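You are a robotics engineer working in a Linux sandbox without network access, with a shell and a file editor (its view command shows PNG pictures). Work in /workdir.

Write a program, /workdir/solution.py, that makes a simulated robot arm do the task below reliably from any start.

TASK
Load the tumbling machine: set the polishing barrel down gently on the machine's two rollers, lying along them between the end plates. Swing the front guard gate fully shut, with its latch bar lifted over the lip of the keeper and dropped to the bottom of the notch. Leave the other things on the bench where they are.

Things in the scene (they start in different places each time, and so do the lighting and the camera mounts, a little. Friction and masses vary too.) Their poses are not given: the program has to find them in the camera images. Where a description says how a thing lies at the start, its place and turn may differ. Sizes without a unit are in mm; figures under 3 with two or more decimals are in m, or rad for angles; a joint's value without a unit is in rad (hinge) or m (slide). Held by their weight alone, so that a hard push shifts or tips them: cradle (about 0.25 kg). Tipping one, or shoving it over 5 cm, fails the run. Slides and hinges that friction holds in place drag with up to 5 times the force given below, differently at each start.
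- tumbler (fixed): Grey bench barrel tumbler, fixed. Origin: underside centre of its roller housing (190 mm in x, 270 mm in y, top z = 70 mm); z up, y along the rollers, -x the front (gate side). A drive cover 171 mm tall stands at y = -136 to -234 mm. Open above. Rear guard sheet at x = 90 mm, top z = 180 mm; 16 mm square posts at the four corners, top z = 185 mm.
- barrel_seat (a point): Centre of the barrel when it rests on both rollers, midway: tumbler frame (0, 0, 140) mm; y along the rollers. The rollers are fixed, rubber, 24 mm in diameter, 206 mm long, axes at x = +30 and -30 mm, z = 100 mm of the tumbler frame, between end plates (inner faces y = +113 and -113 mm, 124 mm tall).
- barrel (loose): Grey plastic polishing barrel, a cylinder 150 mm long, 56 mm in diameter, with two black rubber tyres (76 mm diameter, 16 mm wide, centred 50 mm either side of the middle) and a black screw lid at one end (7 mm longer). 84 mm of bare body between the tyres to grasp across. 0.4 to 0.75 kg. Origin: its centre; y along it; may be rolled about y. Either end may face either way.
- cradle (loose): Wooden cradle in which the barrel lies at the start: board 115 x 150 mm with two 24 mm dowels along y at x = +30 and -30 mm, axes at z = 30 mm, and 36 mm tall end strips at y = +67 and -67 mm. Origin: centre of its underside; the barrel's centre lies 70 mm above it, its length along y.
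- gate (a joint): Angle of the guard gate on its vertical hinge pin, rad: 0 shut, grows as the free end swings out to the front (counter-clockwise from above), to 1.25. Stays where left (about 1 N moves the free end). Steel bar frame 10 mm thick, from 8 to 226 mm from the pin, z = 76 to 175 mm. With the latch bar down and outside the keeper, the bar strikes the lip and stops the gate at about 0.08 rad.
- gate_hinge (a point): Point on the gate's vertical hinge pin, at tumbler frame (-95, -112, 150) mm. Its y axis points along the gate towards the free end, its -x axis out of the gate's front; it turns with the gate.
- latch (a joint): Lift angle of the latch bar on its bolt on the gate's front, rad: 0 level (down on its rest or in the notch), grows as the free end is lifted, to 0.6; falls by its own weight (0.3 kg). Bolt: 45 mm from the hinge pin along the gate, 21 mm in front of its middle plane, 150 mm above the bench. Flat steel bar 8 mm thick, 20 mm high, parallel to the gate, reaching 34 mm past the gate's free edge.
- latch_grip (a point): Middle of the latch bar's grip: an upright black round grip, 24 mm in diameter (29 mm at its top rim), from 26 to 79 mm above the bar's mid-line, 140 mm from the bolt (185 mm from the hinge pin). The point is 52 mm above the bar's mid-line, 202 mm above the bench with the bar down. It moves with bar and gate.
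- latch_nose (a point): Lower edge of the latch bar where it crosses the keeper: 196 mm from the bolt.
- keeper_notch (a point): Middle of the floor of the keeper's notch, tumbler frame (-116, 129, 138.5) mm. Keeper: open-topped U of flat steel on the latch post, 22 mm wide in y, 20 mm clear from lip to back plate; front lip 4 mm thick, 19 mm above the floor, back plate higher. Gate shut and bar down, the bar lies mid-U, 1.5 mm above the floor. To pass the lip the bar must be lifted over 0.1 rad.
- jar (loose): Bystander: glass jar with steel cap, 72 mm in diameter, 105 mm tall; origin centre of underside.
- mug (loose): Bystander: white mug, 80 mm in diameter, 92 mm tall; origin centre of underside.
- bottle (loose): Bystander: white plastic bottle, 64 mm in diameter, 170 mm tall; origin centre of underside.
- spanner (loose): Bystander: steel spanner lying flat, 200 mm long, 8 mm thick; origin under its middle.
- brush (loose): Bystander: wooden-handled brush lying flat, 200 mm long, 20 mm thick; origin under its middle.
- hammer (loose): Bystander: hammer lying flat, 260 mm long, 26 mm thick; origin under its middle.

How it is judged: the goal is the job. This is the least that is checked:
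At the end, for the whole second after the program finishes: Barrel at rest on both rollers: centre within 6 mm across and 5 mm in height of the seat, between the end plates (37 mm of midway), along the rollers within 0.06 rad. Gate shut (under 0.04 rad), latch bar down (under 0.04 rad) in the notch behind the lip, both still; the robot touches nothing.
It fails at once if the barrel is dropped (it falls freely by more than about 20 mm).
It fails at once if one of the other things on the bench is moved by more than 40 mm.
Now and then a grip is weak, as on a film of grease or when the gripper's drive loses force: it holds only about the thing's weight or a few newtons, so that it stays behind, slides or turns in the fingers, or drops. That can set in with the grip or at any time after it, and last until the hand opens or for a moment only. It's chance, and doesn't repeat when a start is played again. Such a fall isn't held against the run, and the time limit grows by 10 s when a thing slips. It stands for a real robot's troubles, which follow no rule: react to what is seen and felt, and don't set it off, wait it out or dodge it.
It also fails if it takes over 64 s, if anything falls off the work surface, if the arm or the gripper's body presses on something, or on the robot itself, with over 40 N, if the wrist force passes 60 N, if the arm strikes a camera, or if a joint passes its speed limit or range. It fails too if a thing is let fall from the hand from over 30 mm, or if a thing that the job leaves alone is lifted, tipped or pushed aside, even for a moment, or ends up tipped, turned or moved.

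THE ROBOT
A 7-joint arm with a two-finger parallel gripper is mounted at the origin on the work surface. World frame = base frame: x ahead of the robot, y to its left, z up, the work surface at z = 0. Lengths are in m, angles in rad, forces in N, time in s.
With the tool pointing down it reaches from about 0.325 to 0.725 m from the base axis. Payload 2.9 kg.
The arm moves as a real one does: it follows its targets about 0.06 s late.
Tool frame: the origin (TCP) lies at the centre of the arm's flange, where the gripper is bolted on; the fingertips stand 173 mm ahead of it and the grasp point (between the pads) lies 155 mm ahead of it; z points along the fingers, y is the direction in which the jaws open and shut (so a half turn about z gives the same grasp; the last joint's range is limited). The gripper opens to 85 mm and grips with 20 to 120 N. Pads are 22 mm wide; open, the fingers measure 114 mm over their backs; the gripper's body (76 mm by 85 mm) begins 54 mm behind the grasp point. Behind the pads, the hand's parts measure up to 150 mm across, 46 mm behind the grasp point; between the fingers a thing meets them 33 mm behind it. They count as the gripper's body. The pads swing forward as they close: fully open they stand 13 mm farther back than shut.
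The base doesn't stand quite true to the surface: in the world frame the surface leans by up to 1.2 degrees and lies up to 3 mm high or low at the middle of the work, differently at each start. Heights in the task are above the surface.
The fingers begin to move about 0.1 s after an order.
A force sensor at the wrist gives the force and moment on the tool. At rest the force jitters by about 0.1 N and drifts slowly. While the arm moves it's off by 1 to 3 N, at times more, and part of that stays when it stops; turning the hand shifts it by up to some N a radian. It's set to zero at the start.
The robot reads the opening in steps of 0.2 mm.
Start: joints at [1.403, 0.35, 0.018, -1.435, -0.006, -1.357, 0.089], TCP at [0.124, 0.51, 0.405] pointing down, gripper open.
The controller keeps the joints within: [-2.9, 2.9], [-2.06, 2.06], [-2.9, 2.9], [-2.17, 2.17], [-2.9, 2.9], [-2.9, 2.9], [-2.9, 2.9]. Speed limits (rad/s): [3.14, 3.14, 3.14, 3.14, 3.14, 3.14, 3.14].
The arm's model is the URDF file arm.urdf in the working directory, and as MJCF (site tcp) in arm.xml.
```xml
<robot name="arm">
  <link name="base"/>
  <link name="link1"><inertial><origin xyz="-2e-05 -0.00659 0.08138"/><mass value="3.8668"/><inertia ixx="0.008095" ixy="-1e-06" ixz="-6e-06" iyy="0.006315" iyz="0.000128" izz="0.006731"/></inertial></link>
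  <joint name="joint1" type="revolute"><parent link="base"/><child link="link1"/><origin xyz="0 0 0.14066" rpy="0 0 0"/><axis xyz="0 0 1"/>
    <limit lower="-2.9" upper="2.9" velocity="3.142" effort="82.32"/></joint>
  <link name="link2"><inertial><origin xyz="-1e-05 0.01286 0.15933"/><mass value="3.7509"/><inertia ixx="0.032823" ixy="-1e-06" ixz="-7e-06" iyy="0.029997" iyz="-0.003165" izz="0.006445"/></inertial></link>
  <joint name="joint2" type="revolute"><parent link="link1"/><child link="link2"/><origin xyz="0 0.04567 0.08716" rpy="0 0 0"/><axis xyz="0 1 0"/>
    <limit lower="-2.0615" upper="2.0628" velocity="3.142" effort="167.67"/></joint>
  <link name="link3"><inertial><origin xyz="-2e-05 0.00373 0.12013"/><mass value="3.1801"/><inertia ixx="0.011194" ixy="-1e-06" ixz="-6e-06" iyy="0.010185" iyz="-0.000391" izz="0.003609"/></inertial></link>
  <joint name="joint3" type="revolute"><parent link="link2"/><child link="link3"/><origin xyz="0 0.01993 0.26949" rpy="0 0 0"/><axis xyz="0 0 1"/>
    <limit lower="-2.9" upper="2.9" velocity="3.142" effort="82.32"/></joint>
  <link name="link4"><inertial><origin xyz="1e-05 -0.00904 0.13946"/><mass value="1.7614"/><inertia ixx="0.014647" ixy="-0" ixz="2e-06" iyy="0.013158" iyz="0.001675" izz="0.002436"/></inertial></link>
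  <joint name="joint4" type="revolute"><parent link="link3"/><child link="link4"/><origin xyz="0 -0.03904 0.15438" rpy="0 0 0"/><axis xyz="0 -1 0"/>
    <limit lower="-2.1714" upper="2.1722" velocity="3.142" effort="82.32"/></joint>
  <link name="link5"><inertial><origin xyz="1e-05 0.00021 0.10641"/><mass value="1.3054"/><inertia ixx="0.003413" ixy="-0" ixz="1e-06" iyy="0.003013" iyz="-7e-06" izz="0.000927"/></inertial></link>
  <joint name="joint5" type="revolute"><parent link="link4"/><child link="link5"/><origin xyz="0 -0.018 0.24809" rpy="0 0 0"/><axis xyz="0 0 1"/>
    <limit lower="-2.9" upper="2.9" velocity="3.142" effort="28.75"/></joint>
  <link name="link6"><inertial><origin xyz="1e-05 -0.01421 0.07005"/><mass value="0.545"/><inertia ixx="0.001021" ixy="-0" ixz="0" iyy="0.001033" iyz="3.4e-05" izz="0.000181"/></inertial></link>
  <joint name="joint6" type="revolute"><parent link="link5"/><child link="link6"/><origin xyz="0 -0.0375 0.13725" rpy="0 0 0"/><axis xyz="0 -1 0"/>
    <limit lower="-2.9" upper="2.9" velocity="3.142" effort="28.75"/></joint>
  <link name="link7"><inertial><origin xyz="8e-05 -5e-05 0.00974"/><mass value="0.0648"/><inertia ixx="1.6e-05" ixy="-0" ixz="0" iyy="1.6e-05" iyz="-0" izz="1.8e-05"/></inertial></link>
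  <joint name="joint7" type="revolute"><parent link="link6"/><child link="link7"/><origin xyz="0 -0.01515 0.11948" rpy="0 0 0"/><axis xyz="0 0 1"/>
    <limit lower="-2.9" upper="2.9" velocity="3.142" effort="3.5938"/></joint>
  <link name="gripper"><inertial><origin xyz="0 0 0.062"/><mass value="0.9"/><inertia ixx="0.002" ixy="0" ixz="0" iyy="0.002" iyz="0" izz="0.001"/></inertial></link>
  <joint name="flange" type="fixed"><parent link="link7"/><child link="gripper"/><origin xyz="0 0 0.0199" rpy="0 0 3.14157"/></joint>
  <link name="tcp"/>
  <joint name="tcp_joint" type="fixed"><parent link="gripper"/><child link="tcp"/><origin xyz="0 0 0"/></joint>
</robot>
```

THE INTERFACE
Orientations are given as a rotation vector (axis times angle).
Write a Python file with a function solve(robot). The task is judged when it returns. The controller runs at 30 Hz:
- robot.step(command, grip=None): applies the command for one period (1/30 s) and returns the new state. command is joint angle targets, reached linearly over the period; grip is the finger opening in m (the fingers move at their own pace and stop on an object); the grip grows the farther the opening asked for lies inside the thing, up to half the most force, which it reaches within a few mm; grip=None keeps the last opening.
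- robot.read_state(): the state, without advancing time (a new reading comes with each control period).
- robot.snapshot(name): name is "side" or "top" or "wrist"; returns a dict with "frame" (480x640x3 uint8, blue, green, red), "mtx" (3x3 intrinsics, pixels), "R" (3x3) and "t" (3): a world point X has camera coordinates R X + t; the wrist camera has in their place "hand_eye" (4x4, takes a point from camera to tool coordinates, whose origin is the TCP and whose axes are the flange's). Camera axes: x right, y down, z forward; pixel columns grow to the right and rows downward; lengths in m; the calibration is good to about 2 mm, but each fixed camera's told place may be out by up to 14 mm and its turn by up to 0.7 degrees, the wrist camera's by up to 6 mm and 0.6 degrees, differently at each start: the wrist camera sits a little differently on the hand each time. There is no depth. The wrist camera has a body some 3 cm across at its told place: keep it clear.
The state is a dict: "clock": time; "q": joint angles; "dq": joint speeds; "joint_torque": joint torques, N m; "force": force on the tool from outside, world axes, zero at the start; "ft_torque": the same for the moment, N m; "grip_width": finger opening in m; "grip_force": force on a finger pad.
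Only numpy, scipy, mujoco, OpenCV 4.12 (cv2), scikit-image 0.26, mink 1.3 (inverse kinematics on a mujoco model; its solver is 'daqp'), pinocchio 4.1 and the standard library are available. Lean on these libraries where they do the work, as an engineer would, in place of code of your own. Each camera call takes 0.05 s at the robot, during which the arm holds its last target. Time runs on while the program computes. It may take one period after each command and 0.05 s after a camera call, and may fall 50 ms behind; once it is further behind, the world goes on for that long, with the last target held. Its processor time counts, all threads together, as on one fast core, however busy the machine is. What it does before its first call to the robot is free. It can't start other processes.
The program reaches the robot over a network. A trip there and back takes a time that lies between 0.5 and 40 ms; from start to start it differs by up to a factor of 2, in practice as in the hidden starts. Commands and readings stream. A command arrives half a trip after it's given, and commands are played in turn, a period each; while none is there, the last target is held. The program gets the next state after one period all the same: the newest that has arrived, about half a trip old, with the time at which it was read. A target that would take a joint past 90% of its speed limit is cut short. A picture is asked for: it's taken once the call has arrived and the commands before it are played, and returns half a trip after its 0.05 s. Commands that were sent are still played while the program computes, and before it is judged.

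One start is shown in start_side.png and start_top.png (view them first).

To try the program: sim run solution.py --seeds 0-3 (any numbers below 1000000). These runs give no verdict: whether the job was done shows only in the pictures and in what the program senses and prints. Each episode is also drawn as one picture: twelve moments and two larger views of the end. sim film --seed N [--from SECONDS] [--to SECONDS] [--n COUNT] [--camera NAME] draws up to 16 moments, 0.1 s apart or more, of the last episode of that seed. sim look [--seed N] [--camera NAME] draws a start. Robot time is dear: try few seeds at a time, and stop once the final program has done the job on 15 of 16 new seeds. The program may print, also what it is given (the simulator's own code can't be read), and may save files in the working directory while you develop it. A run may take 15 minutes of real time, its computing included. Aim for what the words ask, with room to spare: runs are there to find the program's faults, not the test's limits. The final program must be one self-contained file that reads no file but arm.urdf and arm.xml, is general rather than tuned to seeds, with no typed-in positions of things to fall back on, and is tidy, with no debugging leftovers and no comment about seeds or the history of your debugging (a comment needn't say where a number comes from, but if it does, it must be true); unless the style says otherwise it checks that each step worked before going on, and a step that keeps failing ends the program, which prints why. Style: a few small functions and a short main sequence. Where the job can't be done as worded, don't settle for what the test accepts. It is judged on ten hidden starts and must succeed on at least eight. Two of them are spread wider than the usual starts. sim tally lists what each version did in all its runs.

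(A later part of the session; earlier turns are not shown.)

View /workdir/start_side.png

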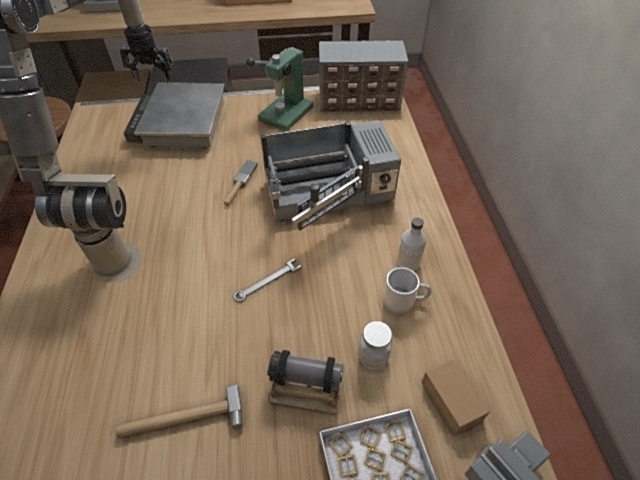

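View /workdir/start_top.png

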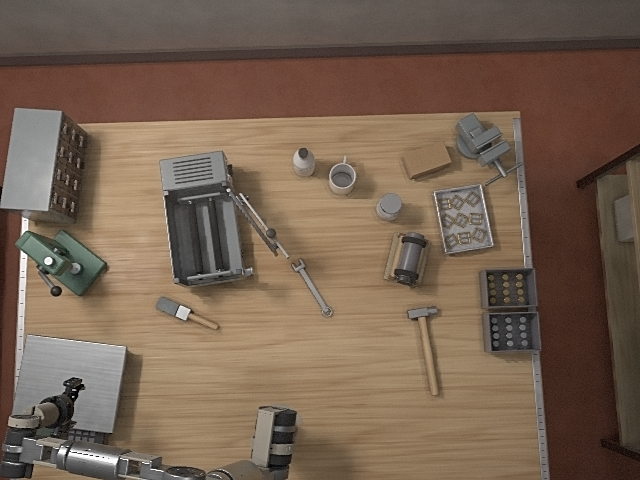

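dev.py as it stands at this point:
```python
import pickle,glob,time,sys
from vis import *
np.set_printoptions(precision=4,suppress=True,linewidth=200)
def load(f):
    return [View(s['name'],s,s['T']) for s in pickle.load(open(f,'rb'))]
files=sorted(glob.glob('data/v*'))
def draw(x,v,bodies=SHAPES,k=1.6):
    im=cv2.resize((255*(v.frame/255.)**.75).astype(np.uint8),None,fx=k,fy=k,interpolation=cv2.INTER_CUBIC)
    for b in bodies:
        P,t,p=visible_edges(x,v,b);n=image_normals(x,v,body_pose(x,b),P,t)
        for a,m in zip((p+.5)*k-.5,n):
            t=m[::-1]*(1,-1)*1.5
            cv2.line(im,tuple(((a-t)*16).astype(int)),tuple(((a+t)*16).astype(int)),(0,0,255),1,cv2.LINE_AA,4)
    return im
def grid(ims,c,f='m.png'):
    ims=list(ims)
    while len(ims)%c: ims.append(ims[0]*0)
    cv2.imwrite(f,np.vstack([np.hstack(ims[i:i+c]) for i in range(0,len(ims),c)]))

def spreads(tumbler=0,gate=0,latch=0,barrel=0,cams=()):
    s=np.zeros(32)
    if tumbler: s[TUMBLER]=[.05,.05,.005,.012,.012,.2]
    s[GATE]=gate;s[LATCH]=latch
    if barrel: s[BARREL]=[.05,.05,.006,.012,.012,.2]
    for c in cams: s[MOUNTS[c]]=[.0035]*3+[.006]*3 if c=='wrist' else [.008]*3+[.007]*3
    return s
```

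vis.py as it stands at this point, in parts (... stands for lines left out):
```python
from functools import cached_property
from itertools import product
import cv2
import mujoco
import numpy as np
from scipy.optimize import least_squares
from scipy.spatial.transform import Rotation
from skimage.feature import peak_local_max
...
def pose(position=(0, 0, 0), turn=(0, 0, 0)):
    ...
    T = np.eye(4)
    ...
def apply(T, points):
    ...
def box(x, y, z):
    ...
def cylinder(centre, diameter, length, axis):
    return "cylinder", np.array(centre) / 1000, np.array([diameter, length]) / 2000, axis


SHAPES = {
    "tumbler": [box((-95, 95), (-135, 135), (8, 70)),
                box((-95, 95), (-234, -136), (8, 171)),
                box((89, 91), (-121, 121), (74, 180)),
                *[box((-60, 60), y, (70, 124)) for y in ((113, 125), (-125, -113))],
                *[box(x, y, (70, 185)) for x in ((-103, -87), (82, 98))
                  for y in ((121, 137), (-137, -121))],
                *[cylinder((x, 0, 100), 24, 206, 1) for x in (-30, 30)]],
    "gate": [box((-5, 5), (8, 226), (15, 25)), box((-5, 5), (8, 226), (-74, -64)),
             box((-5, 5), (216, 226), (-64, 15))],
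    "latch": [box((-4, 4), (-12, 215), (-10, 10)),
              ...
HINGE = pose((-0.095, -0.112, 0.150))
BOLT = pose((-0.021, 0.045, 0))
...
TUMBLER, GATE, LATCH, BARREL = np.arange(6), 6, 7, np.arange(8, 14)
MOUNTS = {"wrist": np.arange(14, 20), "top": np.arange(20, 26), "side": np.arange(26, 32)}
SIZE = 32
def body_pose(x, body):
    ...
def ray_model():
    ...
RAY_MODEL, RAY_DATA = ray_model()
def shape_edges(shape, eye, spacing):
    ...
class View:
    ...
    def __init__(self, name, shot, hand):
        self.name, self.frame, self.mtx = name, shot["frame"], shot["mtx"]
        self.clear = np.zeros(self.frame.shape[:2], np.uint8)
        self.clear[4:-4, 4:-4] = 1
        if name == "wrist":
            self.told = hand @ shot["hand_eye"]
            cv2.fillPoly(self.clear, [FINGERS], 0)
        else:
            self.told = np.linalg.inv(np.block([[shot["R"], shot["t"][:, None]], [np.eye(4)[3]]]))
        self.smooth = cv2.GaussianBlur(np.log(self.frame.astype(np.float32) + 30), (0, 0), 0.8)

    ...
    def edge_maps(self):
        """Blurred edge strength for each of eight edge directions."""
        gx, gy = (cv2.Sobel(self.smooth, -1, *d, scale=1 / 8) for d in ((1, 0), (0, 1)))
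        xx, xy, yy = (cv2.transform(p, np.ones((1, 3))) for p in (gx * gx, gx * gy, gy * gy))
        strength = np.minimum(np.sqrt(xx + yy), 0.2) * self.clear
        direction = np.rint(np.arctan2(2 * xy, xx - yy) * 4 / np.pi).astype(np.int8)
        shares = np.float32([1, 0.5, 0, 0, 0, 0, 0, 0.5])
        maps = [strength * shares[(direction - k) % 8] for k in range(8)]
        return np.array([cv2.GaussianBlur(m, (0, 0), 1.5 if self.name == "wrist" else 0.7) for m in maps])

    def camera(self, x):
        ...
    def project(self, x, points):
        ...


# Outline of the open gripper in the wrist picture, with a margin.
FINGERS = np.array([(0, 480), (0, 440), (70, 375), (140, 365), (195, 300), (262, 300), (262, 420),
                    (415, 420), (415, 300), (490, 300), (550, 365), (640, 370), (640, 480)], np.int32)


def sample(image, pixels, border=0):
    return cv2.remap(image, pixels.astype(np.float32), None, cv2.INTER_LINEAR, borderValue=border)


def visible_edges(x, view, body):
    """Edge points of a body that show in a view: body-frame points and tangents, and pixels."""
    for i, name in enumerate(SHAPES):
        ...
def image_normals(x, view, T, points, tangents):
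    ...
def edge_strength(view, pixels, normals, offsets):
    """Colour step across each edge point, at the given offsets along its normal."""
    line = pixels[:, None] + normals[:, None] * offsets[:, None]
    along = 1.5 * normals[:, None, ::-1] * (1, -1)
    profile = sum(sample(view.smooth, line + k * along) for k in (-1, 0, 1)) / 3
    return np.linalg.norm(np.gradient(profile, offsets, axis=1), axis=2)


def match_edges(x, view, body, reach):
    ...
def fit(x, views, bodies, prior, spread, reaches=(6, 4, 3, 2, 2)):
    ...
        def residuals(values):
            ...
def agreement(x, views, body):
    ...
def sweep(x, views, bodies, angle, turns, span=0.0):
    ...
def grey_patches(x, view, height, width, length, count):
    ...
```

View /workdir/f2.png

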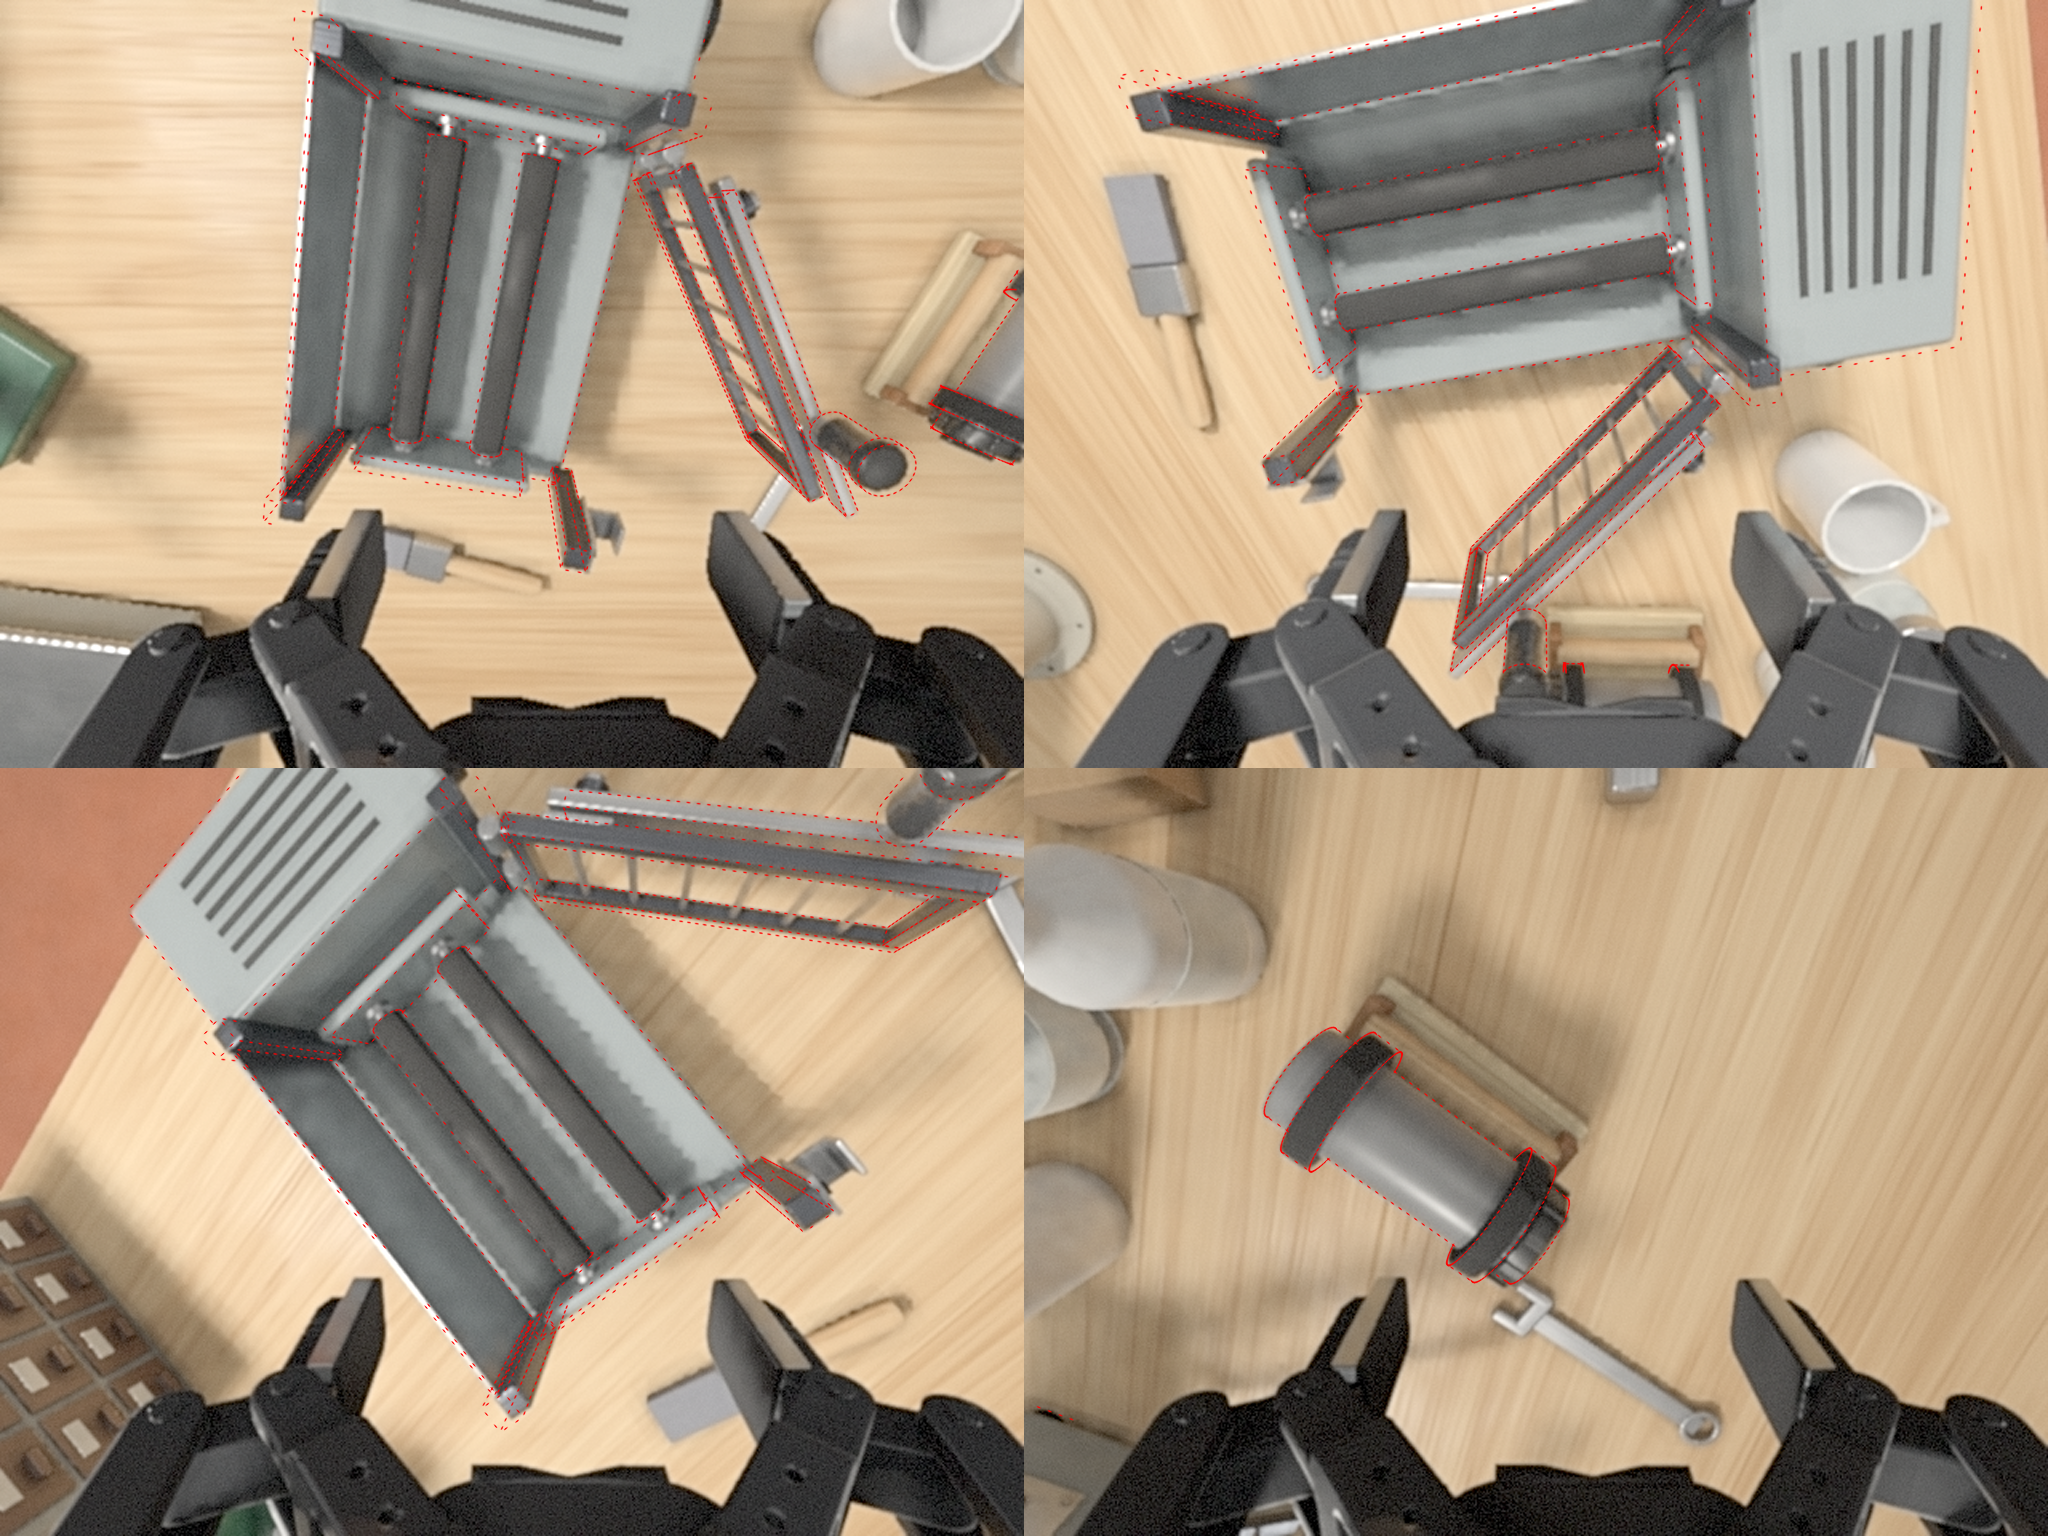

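```bash
cd /workdir; cat > t2.py <<'E'
from dev import *
X=np.load('X.npy');o=[]
for z in(.171,.185):
  for k,i in((1,4),(0,6),(3,6)):
    V=load(files[k]);x=X[k]
    g=np.stack(np.meshgrid(np.arange(-.14,.14,.0005),np.arange(-.26,.18,.0005),[z]),-1)[:,:,0]
    im=sample(V[i].frame,V[i].project(x,apply(body_pose(x,'tumbler'),g)))
    im=(255*(im/255.)**.7).astype(np.uint8)
    for a in range(-120,121,20): cv2.line(im,((a+140)*2,0),((a+140)*2,12),(0,0,255));cv2.putText(im,str(a),((a+140)*2-12,25),0,.35,(0,0,255))
    for a in range(-240,161,20): cv2.line(im,(0,(a+260)*2),(12,(a+260)*2),(0,0,255));cv2.putText(im,str(a),(14,(a+260)*2+4),0,.35,(0,0,255))
    o.append(im)
grid(o,3)
E
python t2.py
```

View /workdir/m.png

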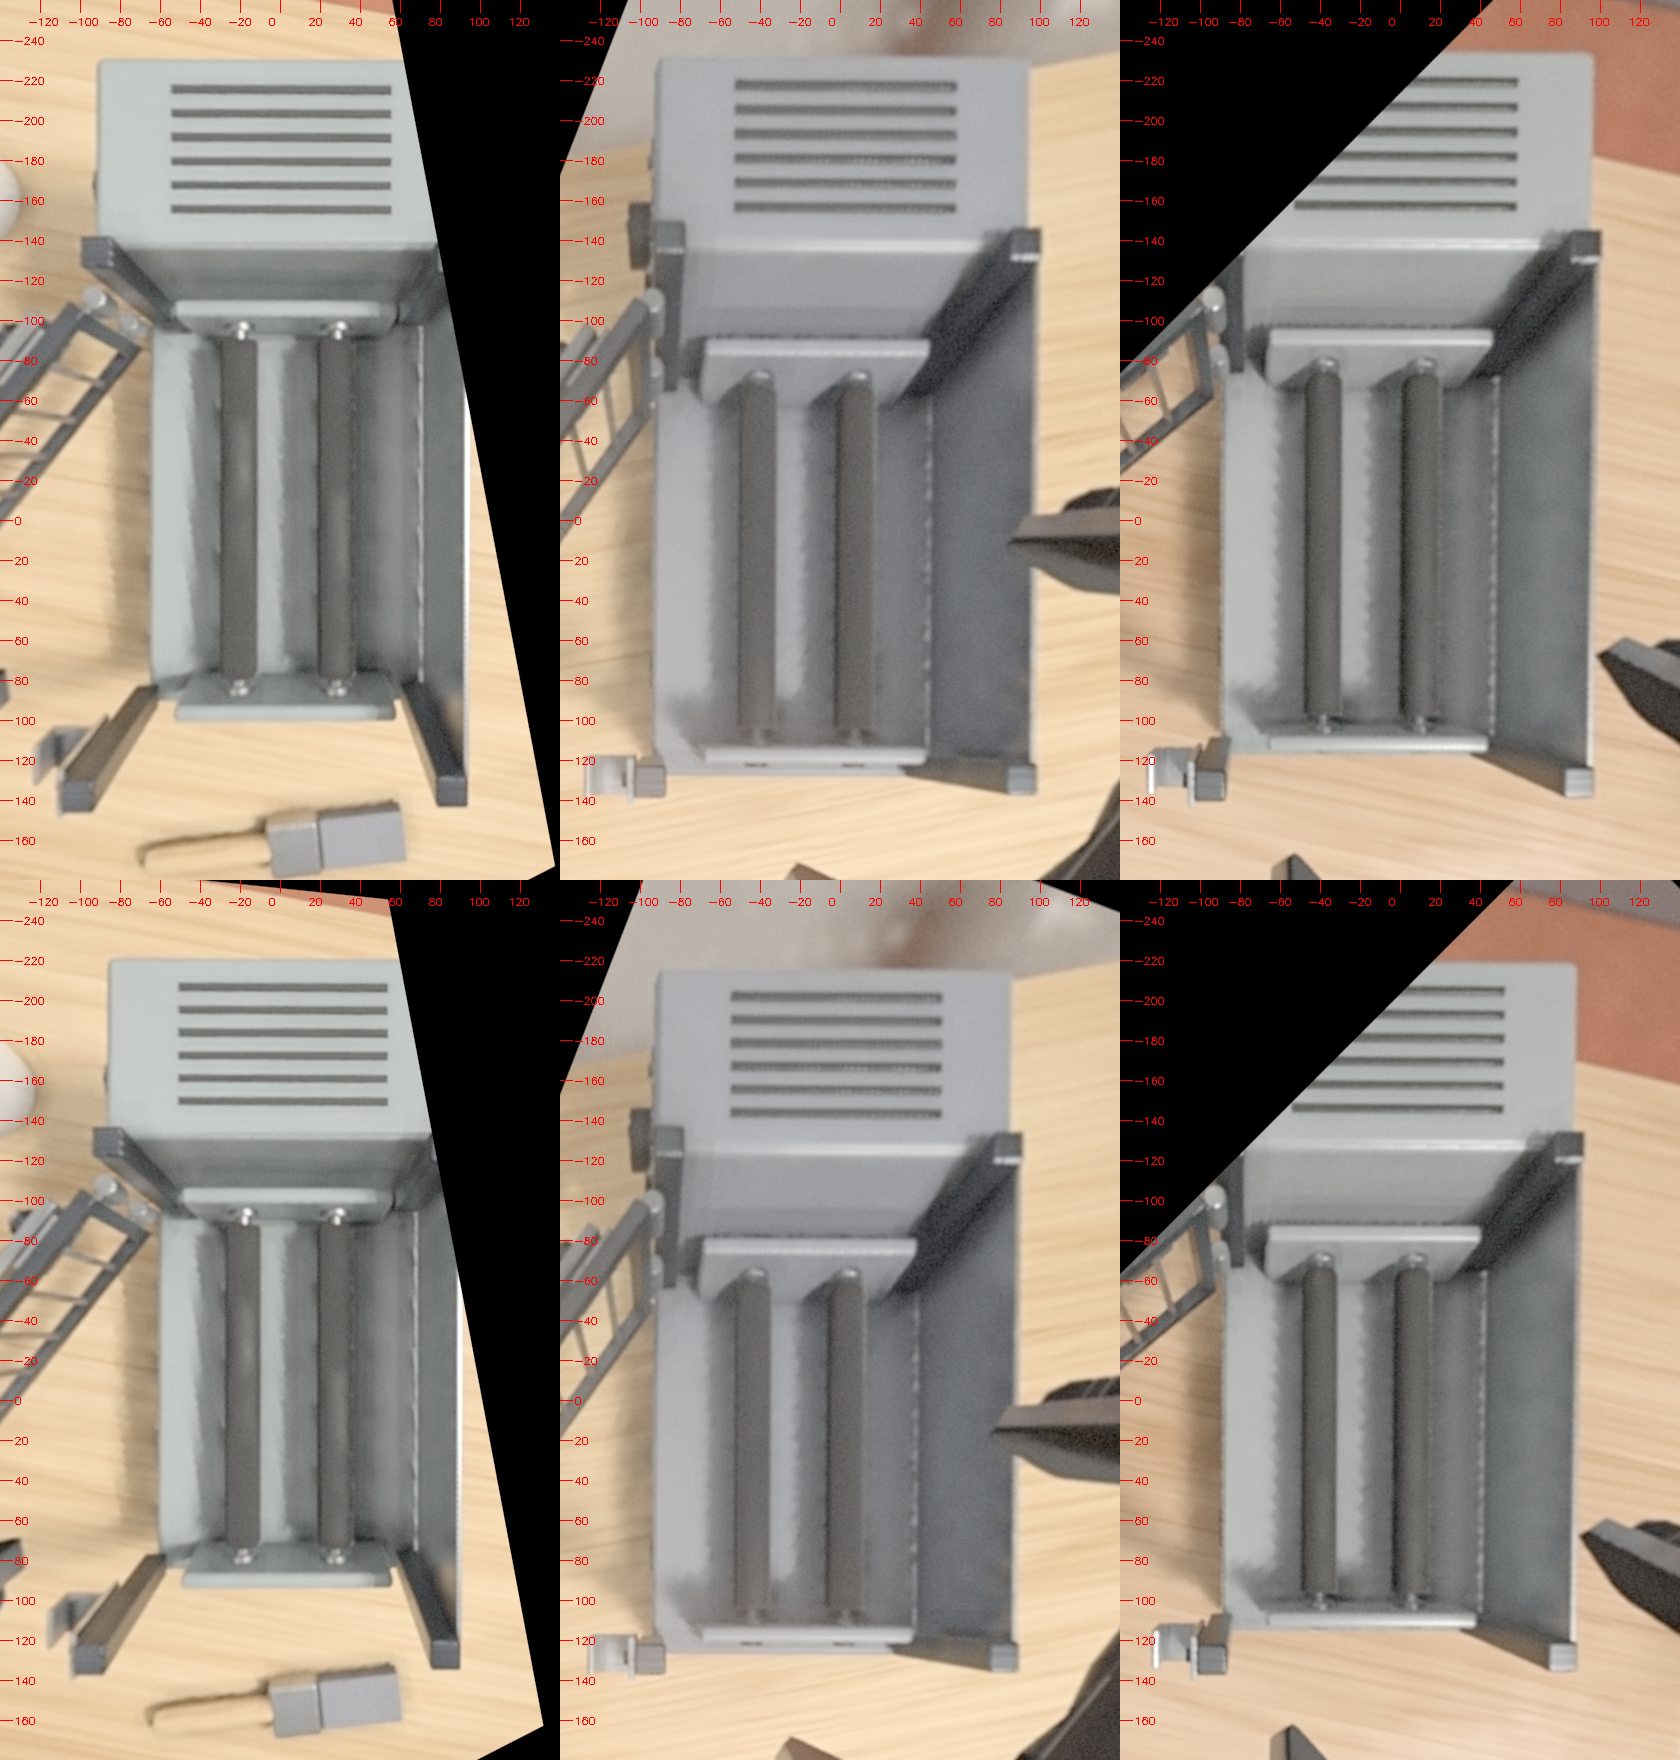

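```bash
cd /workdir; python - <<'E'
s=open('vis.py').read()
s=s.replace('''                *[box(x, y, (70, 185)) for x in ((-103, -87), (82, 98))
                  for y in ((121, 137), (-137, -121))],
''','''                *[box((x - 8, x + 8), (y - 8, y + 8), (70, 185))
                  for x, y in ((-95, 129), (-87, -127), (87, -127), (87, 127))],
                *[box((-55, 55), (y - 2, y + 2), (170.4, 171.1)) for y in range(-215, -154, 12)],
''').replace("(-12, 215)","(-20, 215)").replace("(8, 171)","(8, 170.5)")
open('vis.py','w').write(s)
E
cat > cal.py <<'E'
from dev import *
import vis
X=np.load('X.npy');D=[load(f)[3:11] for f in files]
flat=[(b,i) for b in SHAPES for i in range(len(SHAPES[b]))]
orig={k:SHAPES[k[0]][k[1]] for k in flat}
free=np.r_[0:7,8:20]
P=X.copy();P[:,[2,3,4,11,12]]=0;P[:,10]=.07;P[:,14:]=0
sp=spreads(1,.2,0,1,['wrist'])
K=np.zeros((4,4)); S=np.zeros((len(flat),6))
def proj(v,x,pts,k):
    p=vis.View.project(v,x,pts);c=v.mtx[:2,2];n=(p-c)/v.mtx[0,0]
    return c+k[2:]*100+(p-c)*(1+k[0]+k[1]*(n**2).sum(-1,keepdims=True))
for it,reach in enumerate((5,4,3,3,2,2,2,2)):
    M=[]
    for di,V in enumerate(D):
        for v in V:
            v.project=(lambda x,p,v=v,di=di:proj(v,x,p,K[di]))
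            for b in SHAPES:
                p,at,n,_=match_edges(X[di],v,b,reach)
                if not len(p):continue
                ds=[]
                for kind,c,s,ax in SHAPES[b]:
                    r=p-c
                    if kind=='box': ds.append(np.sort(abs(abs(r)-s),1)[:,1]+np.maximum(abs(r)-s,0).sum(1))
                    else: ds.append(abs(np.linalg.norm(np.delete(r,ax,1),axis=1)-s[0])+np.maximum(abs(r[:,ax])-s[1],0))
                idx=np.argmin(ds,0)
                full=lambda sh:sh[2] if sh[0]=='box' else np.where(np.arange(3)==sh[3],sh[2][1],sh[2][0])
                C=np.array([s[1] for s in SHAPES[b]])[idx];H=np.array([full(s) for s in SHAPES[b]])[idx]
                gi=np.array([flat.index((b,i)) for i in idx])
                M.append((di,v,b,(p-C)/H,gi,at,n))
    C0=np.array([orig[k][1] for k in flat]);H0=np.array([full(orig[k]) for k in flat])
    cyl=np.array([orig[k][0]!='box' for k in flat]);axs=np.array([orig[k][3] for k in flat])
    def unpack(z):
        Xn=X.copy();Xn[:,free]=z[:76].reshape(4,-1);Kn=z[76:92].reshape(4,4);Sn=z[92:].reshape(-1,6).copy()
        for i in np.flatnonzero(cyl): Sn[i,3+3-axs[i]]=Sn[i,3]
        return Xn,Kn,Sn
    sig=np.full((len(flat),6),.001);sig[cyl,:3]=.00005
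    def res(z):
        Xn,Kn,Sn=unpack(z);C=C0+Sn[:,:3];H=H0+Sn[:,3:]
        T={(d,b):body_pose(Xn[d],b) for d in range(4) for b in SHAPES}
        m=np.concatenate([((proj(v,Xn[di],apply(T[di,b],C[gi]+u*H[gi]),Kn[di])-at)*n).sum(1) for di,v,b,u,gi,at,n in M])
        res.m=m
        sc=reach/3
        return np.r_[np.sign(m)*sc*np.sqrt(np.log1p((m/sc)**2))/2,((Xn-P)[:,free]/sp[free]).ravel(),(Kn/[.02,.05,.02,.02]).ravel(),z[92:]/sig.ravel()]
    z=least_squares(res,np.r_[X[:,free].ravel(),K.ravel(),S.ravel()],x_scale=.01,max_nfev=4).x
    X,K,S=unpack(z)
    for j,(b,i) in enumerate(flat):
        o=orig[b,i];h=H0[j]+S[j,3:]
        SHAPES[b][i]=(o[0],C0[j]+S[j,:3],np.maximum(h,.00035) if o[0]=='box' else np.array([h[0],h[o[3]]]),o[3])
    vis.RAY_MODEL,vis.RAY_DATA=ray_model()
    print(it,np.median(abs(res.m)))
print(K);print(X[:,:20])
for b,i in flat:
    k,c,s,a=SHAPES[b][i]
    print(b,k,(np.c_[c-s,c+s]*1000).round(1).tolist() if k=='box' else ((c*1000).round(1),(s*2000).round(1)))
grid([draw(X[1],D[1][i]) for i in(0,1,3,4)],2)
E
time OMP_NUM_THREADS=1 python cal.py
```

View /workdir/m.png

```text
0 0.7308496445850691
1 0.6367380748617552
2 0.5905852171697943
3 0.5848223413640248
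4 0.5339018649772916
5 0.5299332628814353
6 0.5245071395155809
7 0.5170626071454221
[[ 0.0002 -0.0023  0.0265  0.0087]
 [ 0.0018 -0.0008  0.0191  0.0033]
 [ 0.0038 -0.0016  0.0293  0.0076]
 [ 0.0046  0.003   0.0241  0.016 ]]
[[ 0.6007  0.2049  0.0018 -0.0027  0.0165  1.7629  0.6152  0.      0.4122 -0.2751  0.0758  0.0041  0.0129  1.2647  0.0063  0.0003 -0.0036  0.0031 -0.0023  0.0053]
 [ 0.5805  0.1657  0.0066  0.0109 -0.0035  1.3861  0.6695  0.      0.5349 -0.2595  0.0724  0.0021  0.0053  1.1848  0.0008 -0.0013 -0.0065  0.0031 -0.0063 -0.0038]
 [ 0.5662  0.162   0.002   0.0042 -0.0178  1.6012  0.669   0.      0.4093 -0.2579  0.0672 -0.002  -0.0044  1.1541  0.0023  0.0021 -0.0013  0.0033 -0.0007  0.0024]
 [ 0.6104  0.1639  0.0092  0.0094  0.0015  1.3526  0.88    0.      0.4953 -0.3919  0.0749 -0.0001  0.0016  1.5976 -0.0006  0.0007 -0.0051  0.0051  0.0033  0.007 ]]
tumbler box [[-92.6, 95.7], [-132.3, 133.5], [6.3, 69.5]]
tumbler box [[-93.1, 94.7], [-232.3, -135.5], [7.7, 169.0]]
tumbler box [[89.0, 89.7], [-121.0, 119.8], [76.5, 177.6]]
tumbler box [[-63.3, 64.1], [113.9, 122.7], [71.1, 122.5]]
tumbler box [[-63.6, 63.4], [-122.0, -113.1], [70.0, 123.8]]
tumbler box [[-102.5, -87.5], [122.6, 135.4], [70.6, 184.9]]
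tumbler box [[-92.8, -79.2], [-135.3, -120.8], [70.1, 185.7]]
tumbler box [[75.8, 94.5], [-132.8, -120.1], [70.2, 185.1]]
tumbler box [[75.2, 95.6], [120.8, 134.3], [69.8, 184.5]]
tumbler box [[-55.0, 55.0], [-217.2, -212.8], [171.2, 171.9]]
tumbler box [[-55.0, 55.0], [-205.2, -201.0], [171.1, 171.8]]
tumbler box [[-55.0, 55.0], [-193.4, -188.9], [171.0, 171.7]]
tumbler box [[-55.0, 55.0], [-181.2, -177.0], [171.1, 171.8]]
tumbler box [[-55.0, 55.0], [-169.2, -165.2], [170.9, 171.6]]
tumbler box [[-55.0, 55.0], [-157.3, -153.0], [170.9, 171.6]]
tumbler cylinder (array([-30.,   0., 100.]), array([ 22.6, 205.6]))
tumbler cylinder (array([ 30.,   0., 100.]), array([ 22.4, 206. ]))
gate box [[-4.6, 4.8], [8.1, 225.9], [16.5, 23.5]]
gate box [[-4.1, 5.5], [8.5, 225.8], [-69.6, -66.4]]
gate box [[-3.6, 4.7], [216.6, 225.1], [-64.2, 15.0]]
latch box [[-3.2, 4.1], [-19.5, 214.6], [-8.6, 9.8]]
latch cylinder (array([ -0., 140.,  48.]), array([21.1, 36.9]))
latch cylinder (array([  0., 140.,  75.]), array([25.9,  5.1]))
barrel cylinder (array([-0.,  0., -0.]), array([ 55.4, 148.9]))
barrel cylinder (array([  0., -50.,   0.]), array([72.9, 14. ]))
barrel cylinder (array([-0., 50., -0.]), array([72.4, 15.2]))

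real	3m15.545s
user	2m51.727s
sys	0m23.736s
```

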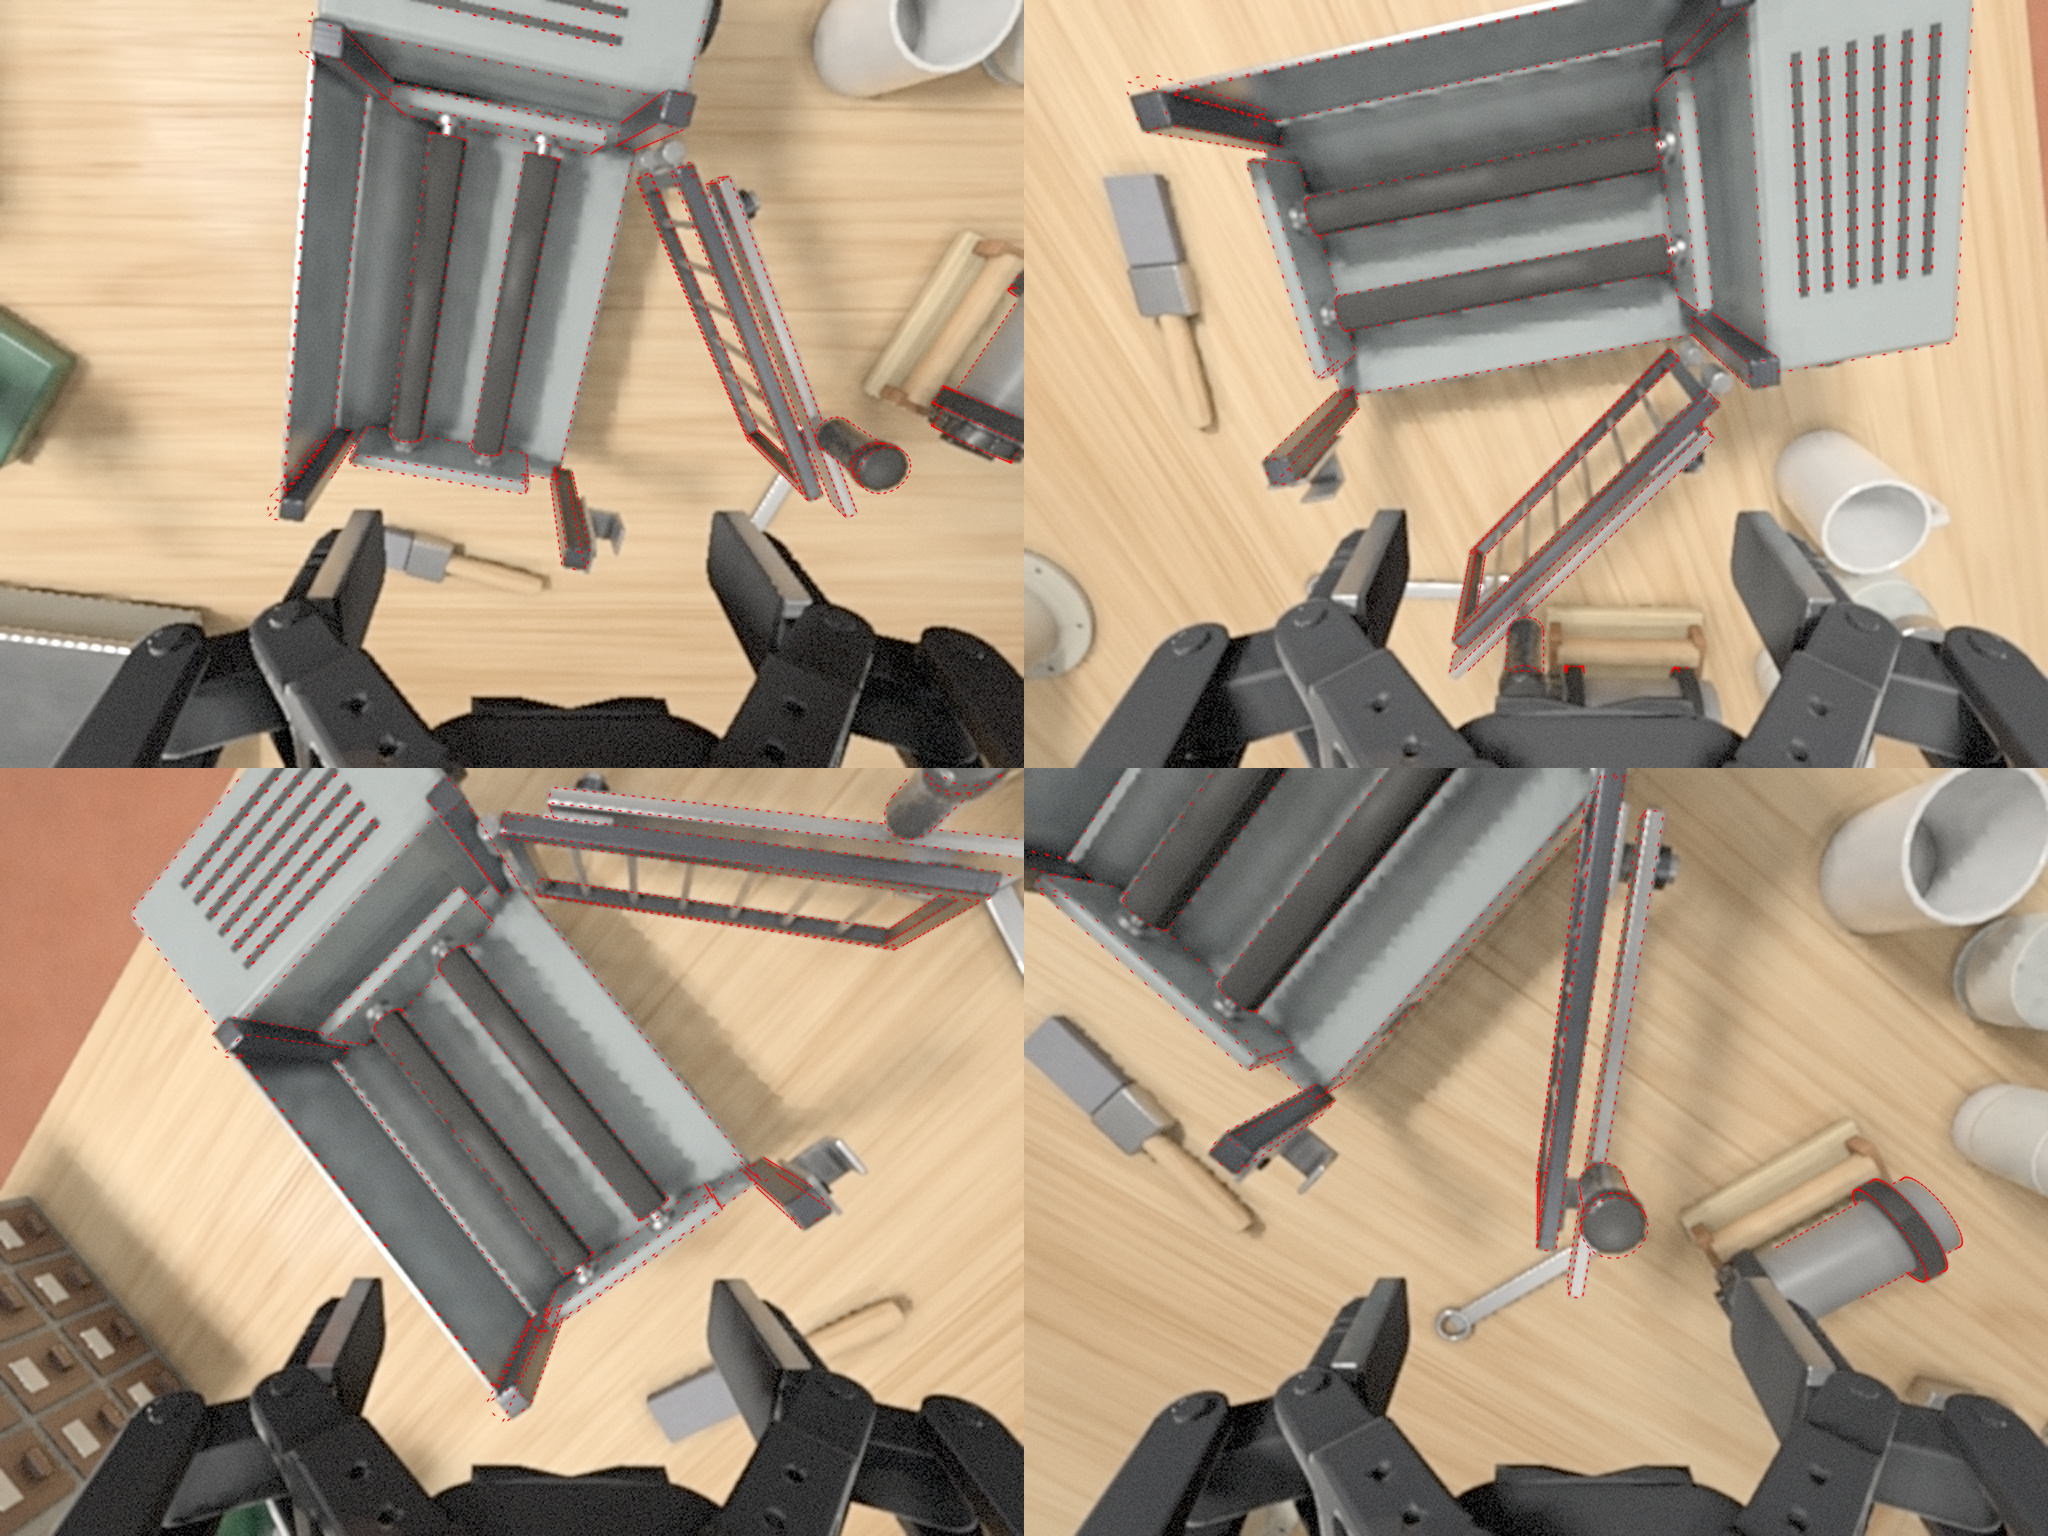

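```bash
cd /workdir; python - <<'E'
s=open('vis.py').read()
s=s.replace("cv2.GaussianBlur(np.log(self.frame.astype(np.float32) + 30), (0, 0), 0.8)","cv2.GaussianBlur(self.frame.astype(np.float32) + 30, (0, 0), 0.7)")
s=s.replace("cv2.Sobel(self.smooth,","cv2.Sobel(np.log(self.smooth),")
s=s.replace('''    profile = sum(sample(view.smooth, line + k * along) for k in (-1, 0, 1)) / 3
    return np.linalg.norm(np.gradient(profile, offsets, axis=1), axis=2)''','''    profile = sum(sample(view.smooth, line + k * along) for k in (-1, 0, 1))
    return np.linalg.norm(np.gradient(profile, offsets, axis=1), axis=2) / profile.mean((1, 2))[:, None]''')
s=s.replace('''def sample(image, pixels, border=0):
    return cv2.remap(image, pixels.astype(np.float32), None, cv2.INTER_LINEAR, borderValue=border)''','''def sample(image, pixels):
    return cv2.remap(image, pixels.astype(np.float32), None, cv2.INTER_LINEAR, borderMode=cv2.BORDER_REPLICATE)''')
s=s.replace("(87, -127), (87, 127)","(83, -127), (83, 127)").replace("(x - 8, x + 8), (y - 8, y + 8)","(x - 7.3, x + 7.3), (y - 7.3, y + 7.3)").replace("(-60, 60)","(-64, 64)").replace("((113, 125), (-125, -113))","((113, 123), (-123, -113))")
s=s.replace("(170.4, 171.1)","(171, 171.7)").replace("(8, 170.5)","(8, 170)").replace("(74, 180)","(76, 180)").replace("(-74, -64)","(-72, -64)").replace("(15, 25)","(16, 24)").replace("24, 44, 2","23, 40, 2").replace("29, 8, 2","28, 5, 2")
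open('vis.py','w').write(s)
s=open('cal.py').read()
s=s.replace("(5,4,3,3,2,2,2,2)","(5,4,3,2,2,2)").replace("[.02,.05,.02,.02]","[.003,.001,.02,.02]")
open('cal.py','w').write(s)
E
time OMP_NUM_THREADS=1 python cal.py
```

```text
0 0.6881015831361285
1 0.6200200978041219
2 0.5834894629230989
3 0.528636956761205
4 0.5220959891272271
5 0.5158547237491234
[[ 0.0005 -0.0002  0.0252  0.0103]
 [ 0.0009 -0.0001  0.0201  0.0017]
 [ 0.0011 -0.0003  0.0284  0.0003]
 [-0.0003  0.0003  0.026   0.0124]]
[[ 0.6006  0.2047  0.0014 -0.0045  0.0163  1.7633  0.6156  0.      0.4122 -0.275   0.0757  0.0045  0.0142  1.266   0.0063  0.0006 -0.0039  0.0036 -0.0024  0.0053]
 [ 0.5804  0.1658  0.0064  0.0113 -0.0036  1.3863  0.6689  0.      0.5349 -0.2594  0.0722  0.0024  0.0057  1.1854  0.0011 -0.0013 -0.0062  0.0036 -0.0069 -0.0042]
 [ 0.5663  0.1621  0.0018  0.0047 -0.0182  1.6013  0.6687  0.      0.4091 -0.2579  0.0668 -0.0017 -0.0038  1.1556  0.0025  0.0021 -0.0006  0.0048 -0.0013  0.0019]
 [ 0.6104  0.1641  0.0093  0.0108  0.0014  1.3523  0.8801  0.      0.4951 -0.392   0.0751 -0.      0.0008  1.5964  0.0003  0.0007 -0.0037  0.0056  0.0015  0.0064]]
tumbler box [[-92.3, 96.0], [-132.6, 133.8], [6.2, 69.6]]
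tumbler box [[-93.0, 94.6], [-232.4, -135.7], [7.2, 169.2]]
tumbler box [[88.9, 89.6], [-121.0, 119.7], [76.8, 178.3]]
tumbler box [[-63.7, 64.6], [114.2, 122.7], [70.8, 122.7]]
tumbler box [[-63.9, 64.3], [-122.0, -113.4], [69.8, 124.0]]
tumbler box [[-102.8, -87.4], [122.6, 135.3], [70.5, 185.2]]
tumbler box [[-92.8, -79.2], [-135.4, -120.8], [70.0, 185.9]]
tumbler box [[74.4, 89.7], [-132.8, -119.7], [70.2, 184.7]]
tumbler box [[74.9, 90.8], [120.9, 134.3], [70.0, 184.5]]
tumbler box [[-55.0, 55.0], [-217.1, -212.5], [171.8, 172.5]]
tumbler box [[-55.0, 55.0], [-205.1, -200.7], [171.7, 172.4]]
tumbler box [[-55.0, 55.0], [-193.3, -188.7], [171.5, 172.2]]
tumbler box [[-55.0, 55.0], [-181.3, -176.8], [171.5, 172.2]]
tumbler box [[-55.0, 55.0], [-169.3, -165.1], [171.2, 171.9]]
tumbler box [[-55.0, 55.0], [-157.4, -152.9], [171.2, 171.9]]
tumbler cylinder (array([-30.,   0., 100.]), array([ 22.9, 205.9]))
tumbler cylinder (array([ 30.,   0., 100.]), array([ 22.6, 206. ]))
gate box [[-4.9, 4.9], [7.9, 226.3], [17.1, 23.3]]
gate box [[-4.8, 5.7], [8.2, 226.1], [-67.8, -67.1]]
gate box [[-4.1, 4.7], [216.7, 225.1], [-64.5, 14.8]]
latch box [[-3.3, 3.9], [-19.6, 214.7], [-8.6, 10.2]]
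latch cylinder (array([ -0., 140.,  48.]), array([21.6, 34.1]))
latch cylinder (array([  0., 140.,  75.]), array([25.9,  4. ]))
barrel cylinder (array([-0.,  0., -0.]), array([ 55.4, 149.2]))
barrel cylinder (array([  0., -50.,   0.]), array([73.4, 14.3]))
barrel cylinder (array([ 0., 50.,  0.]), array([73. , 15.3]))

real	2m25.784s
user	2m7.969s
sys	0m17.689s
```

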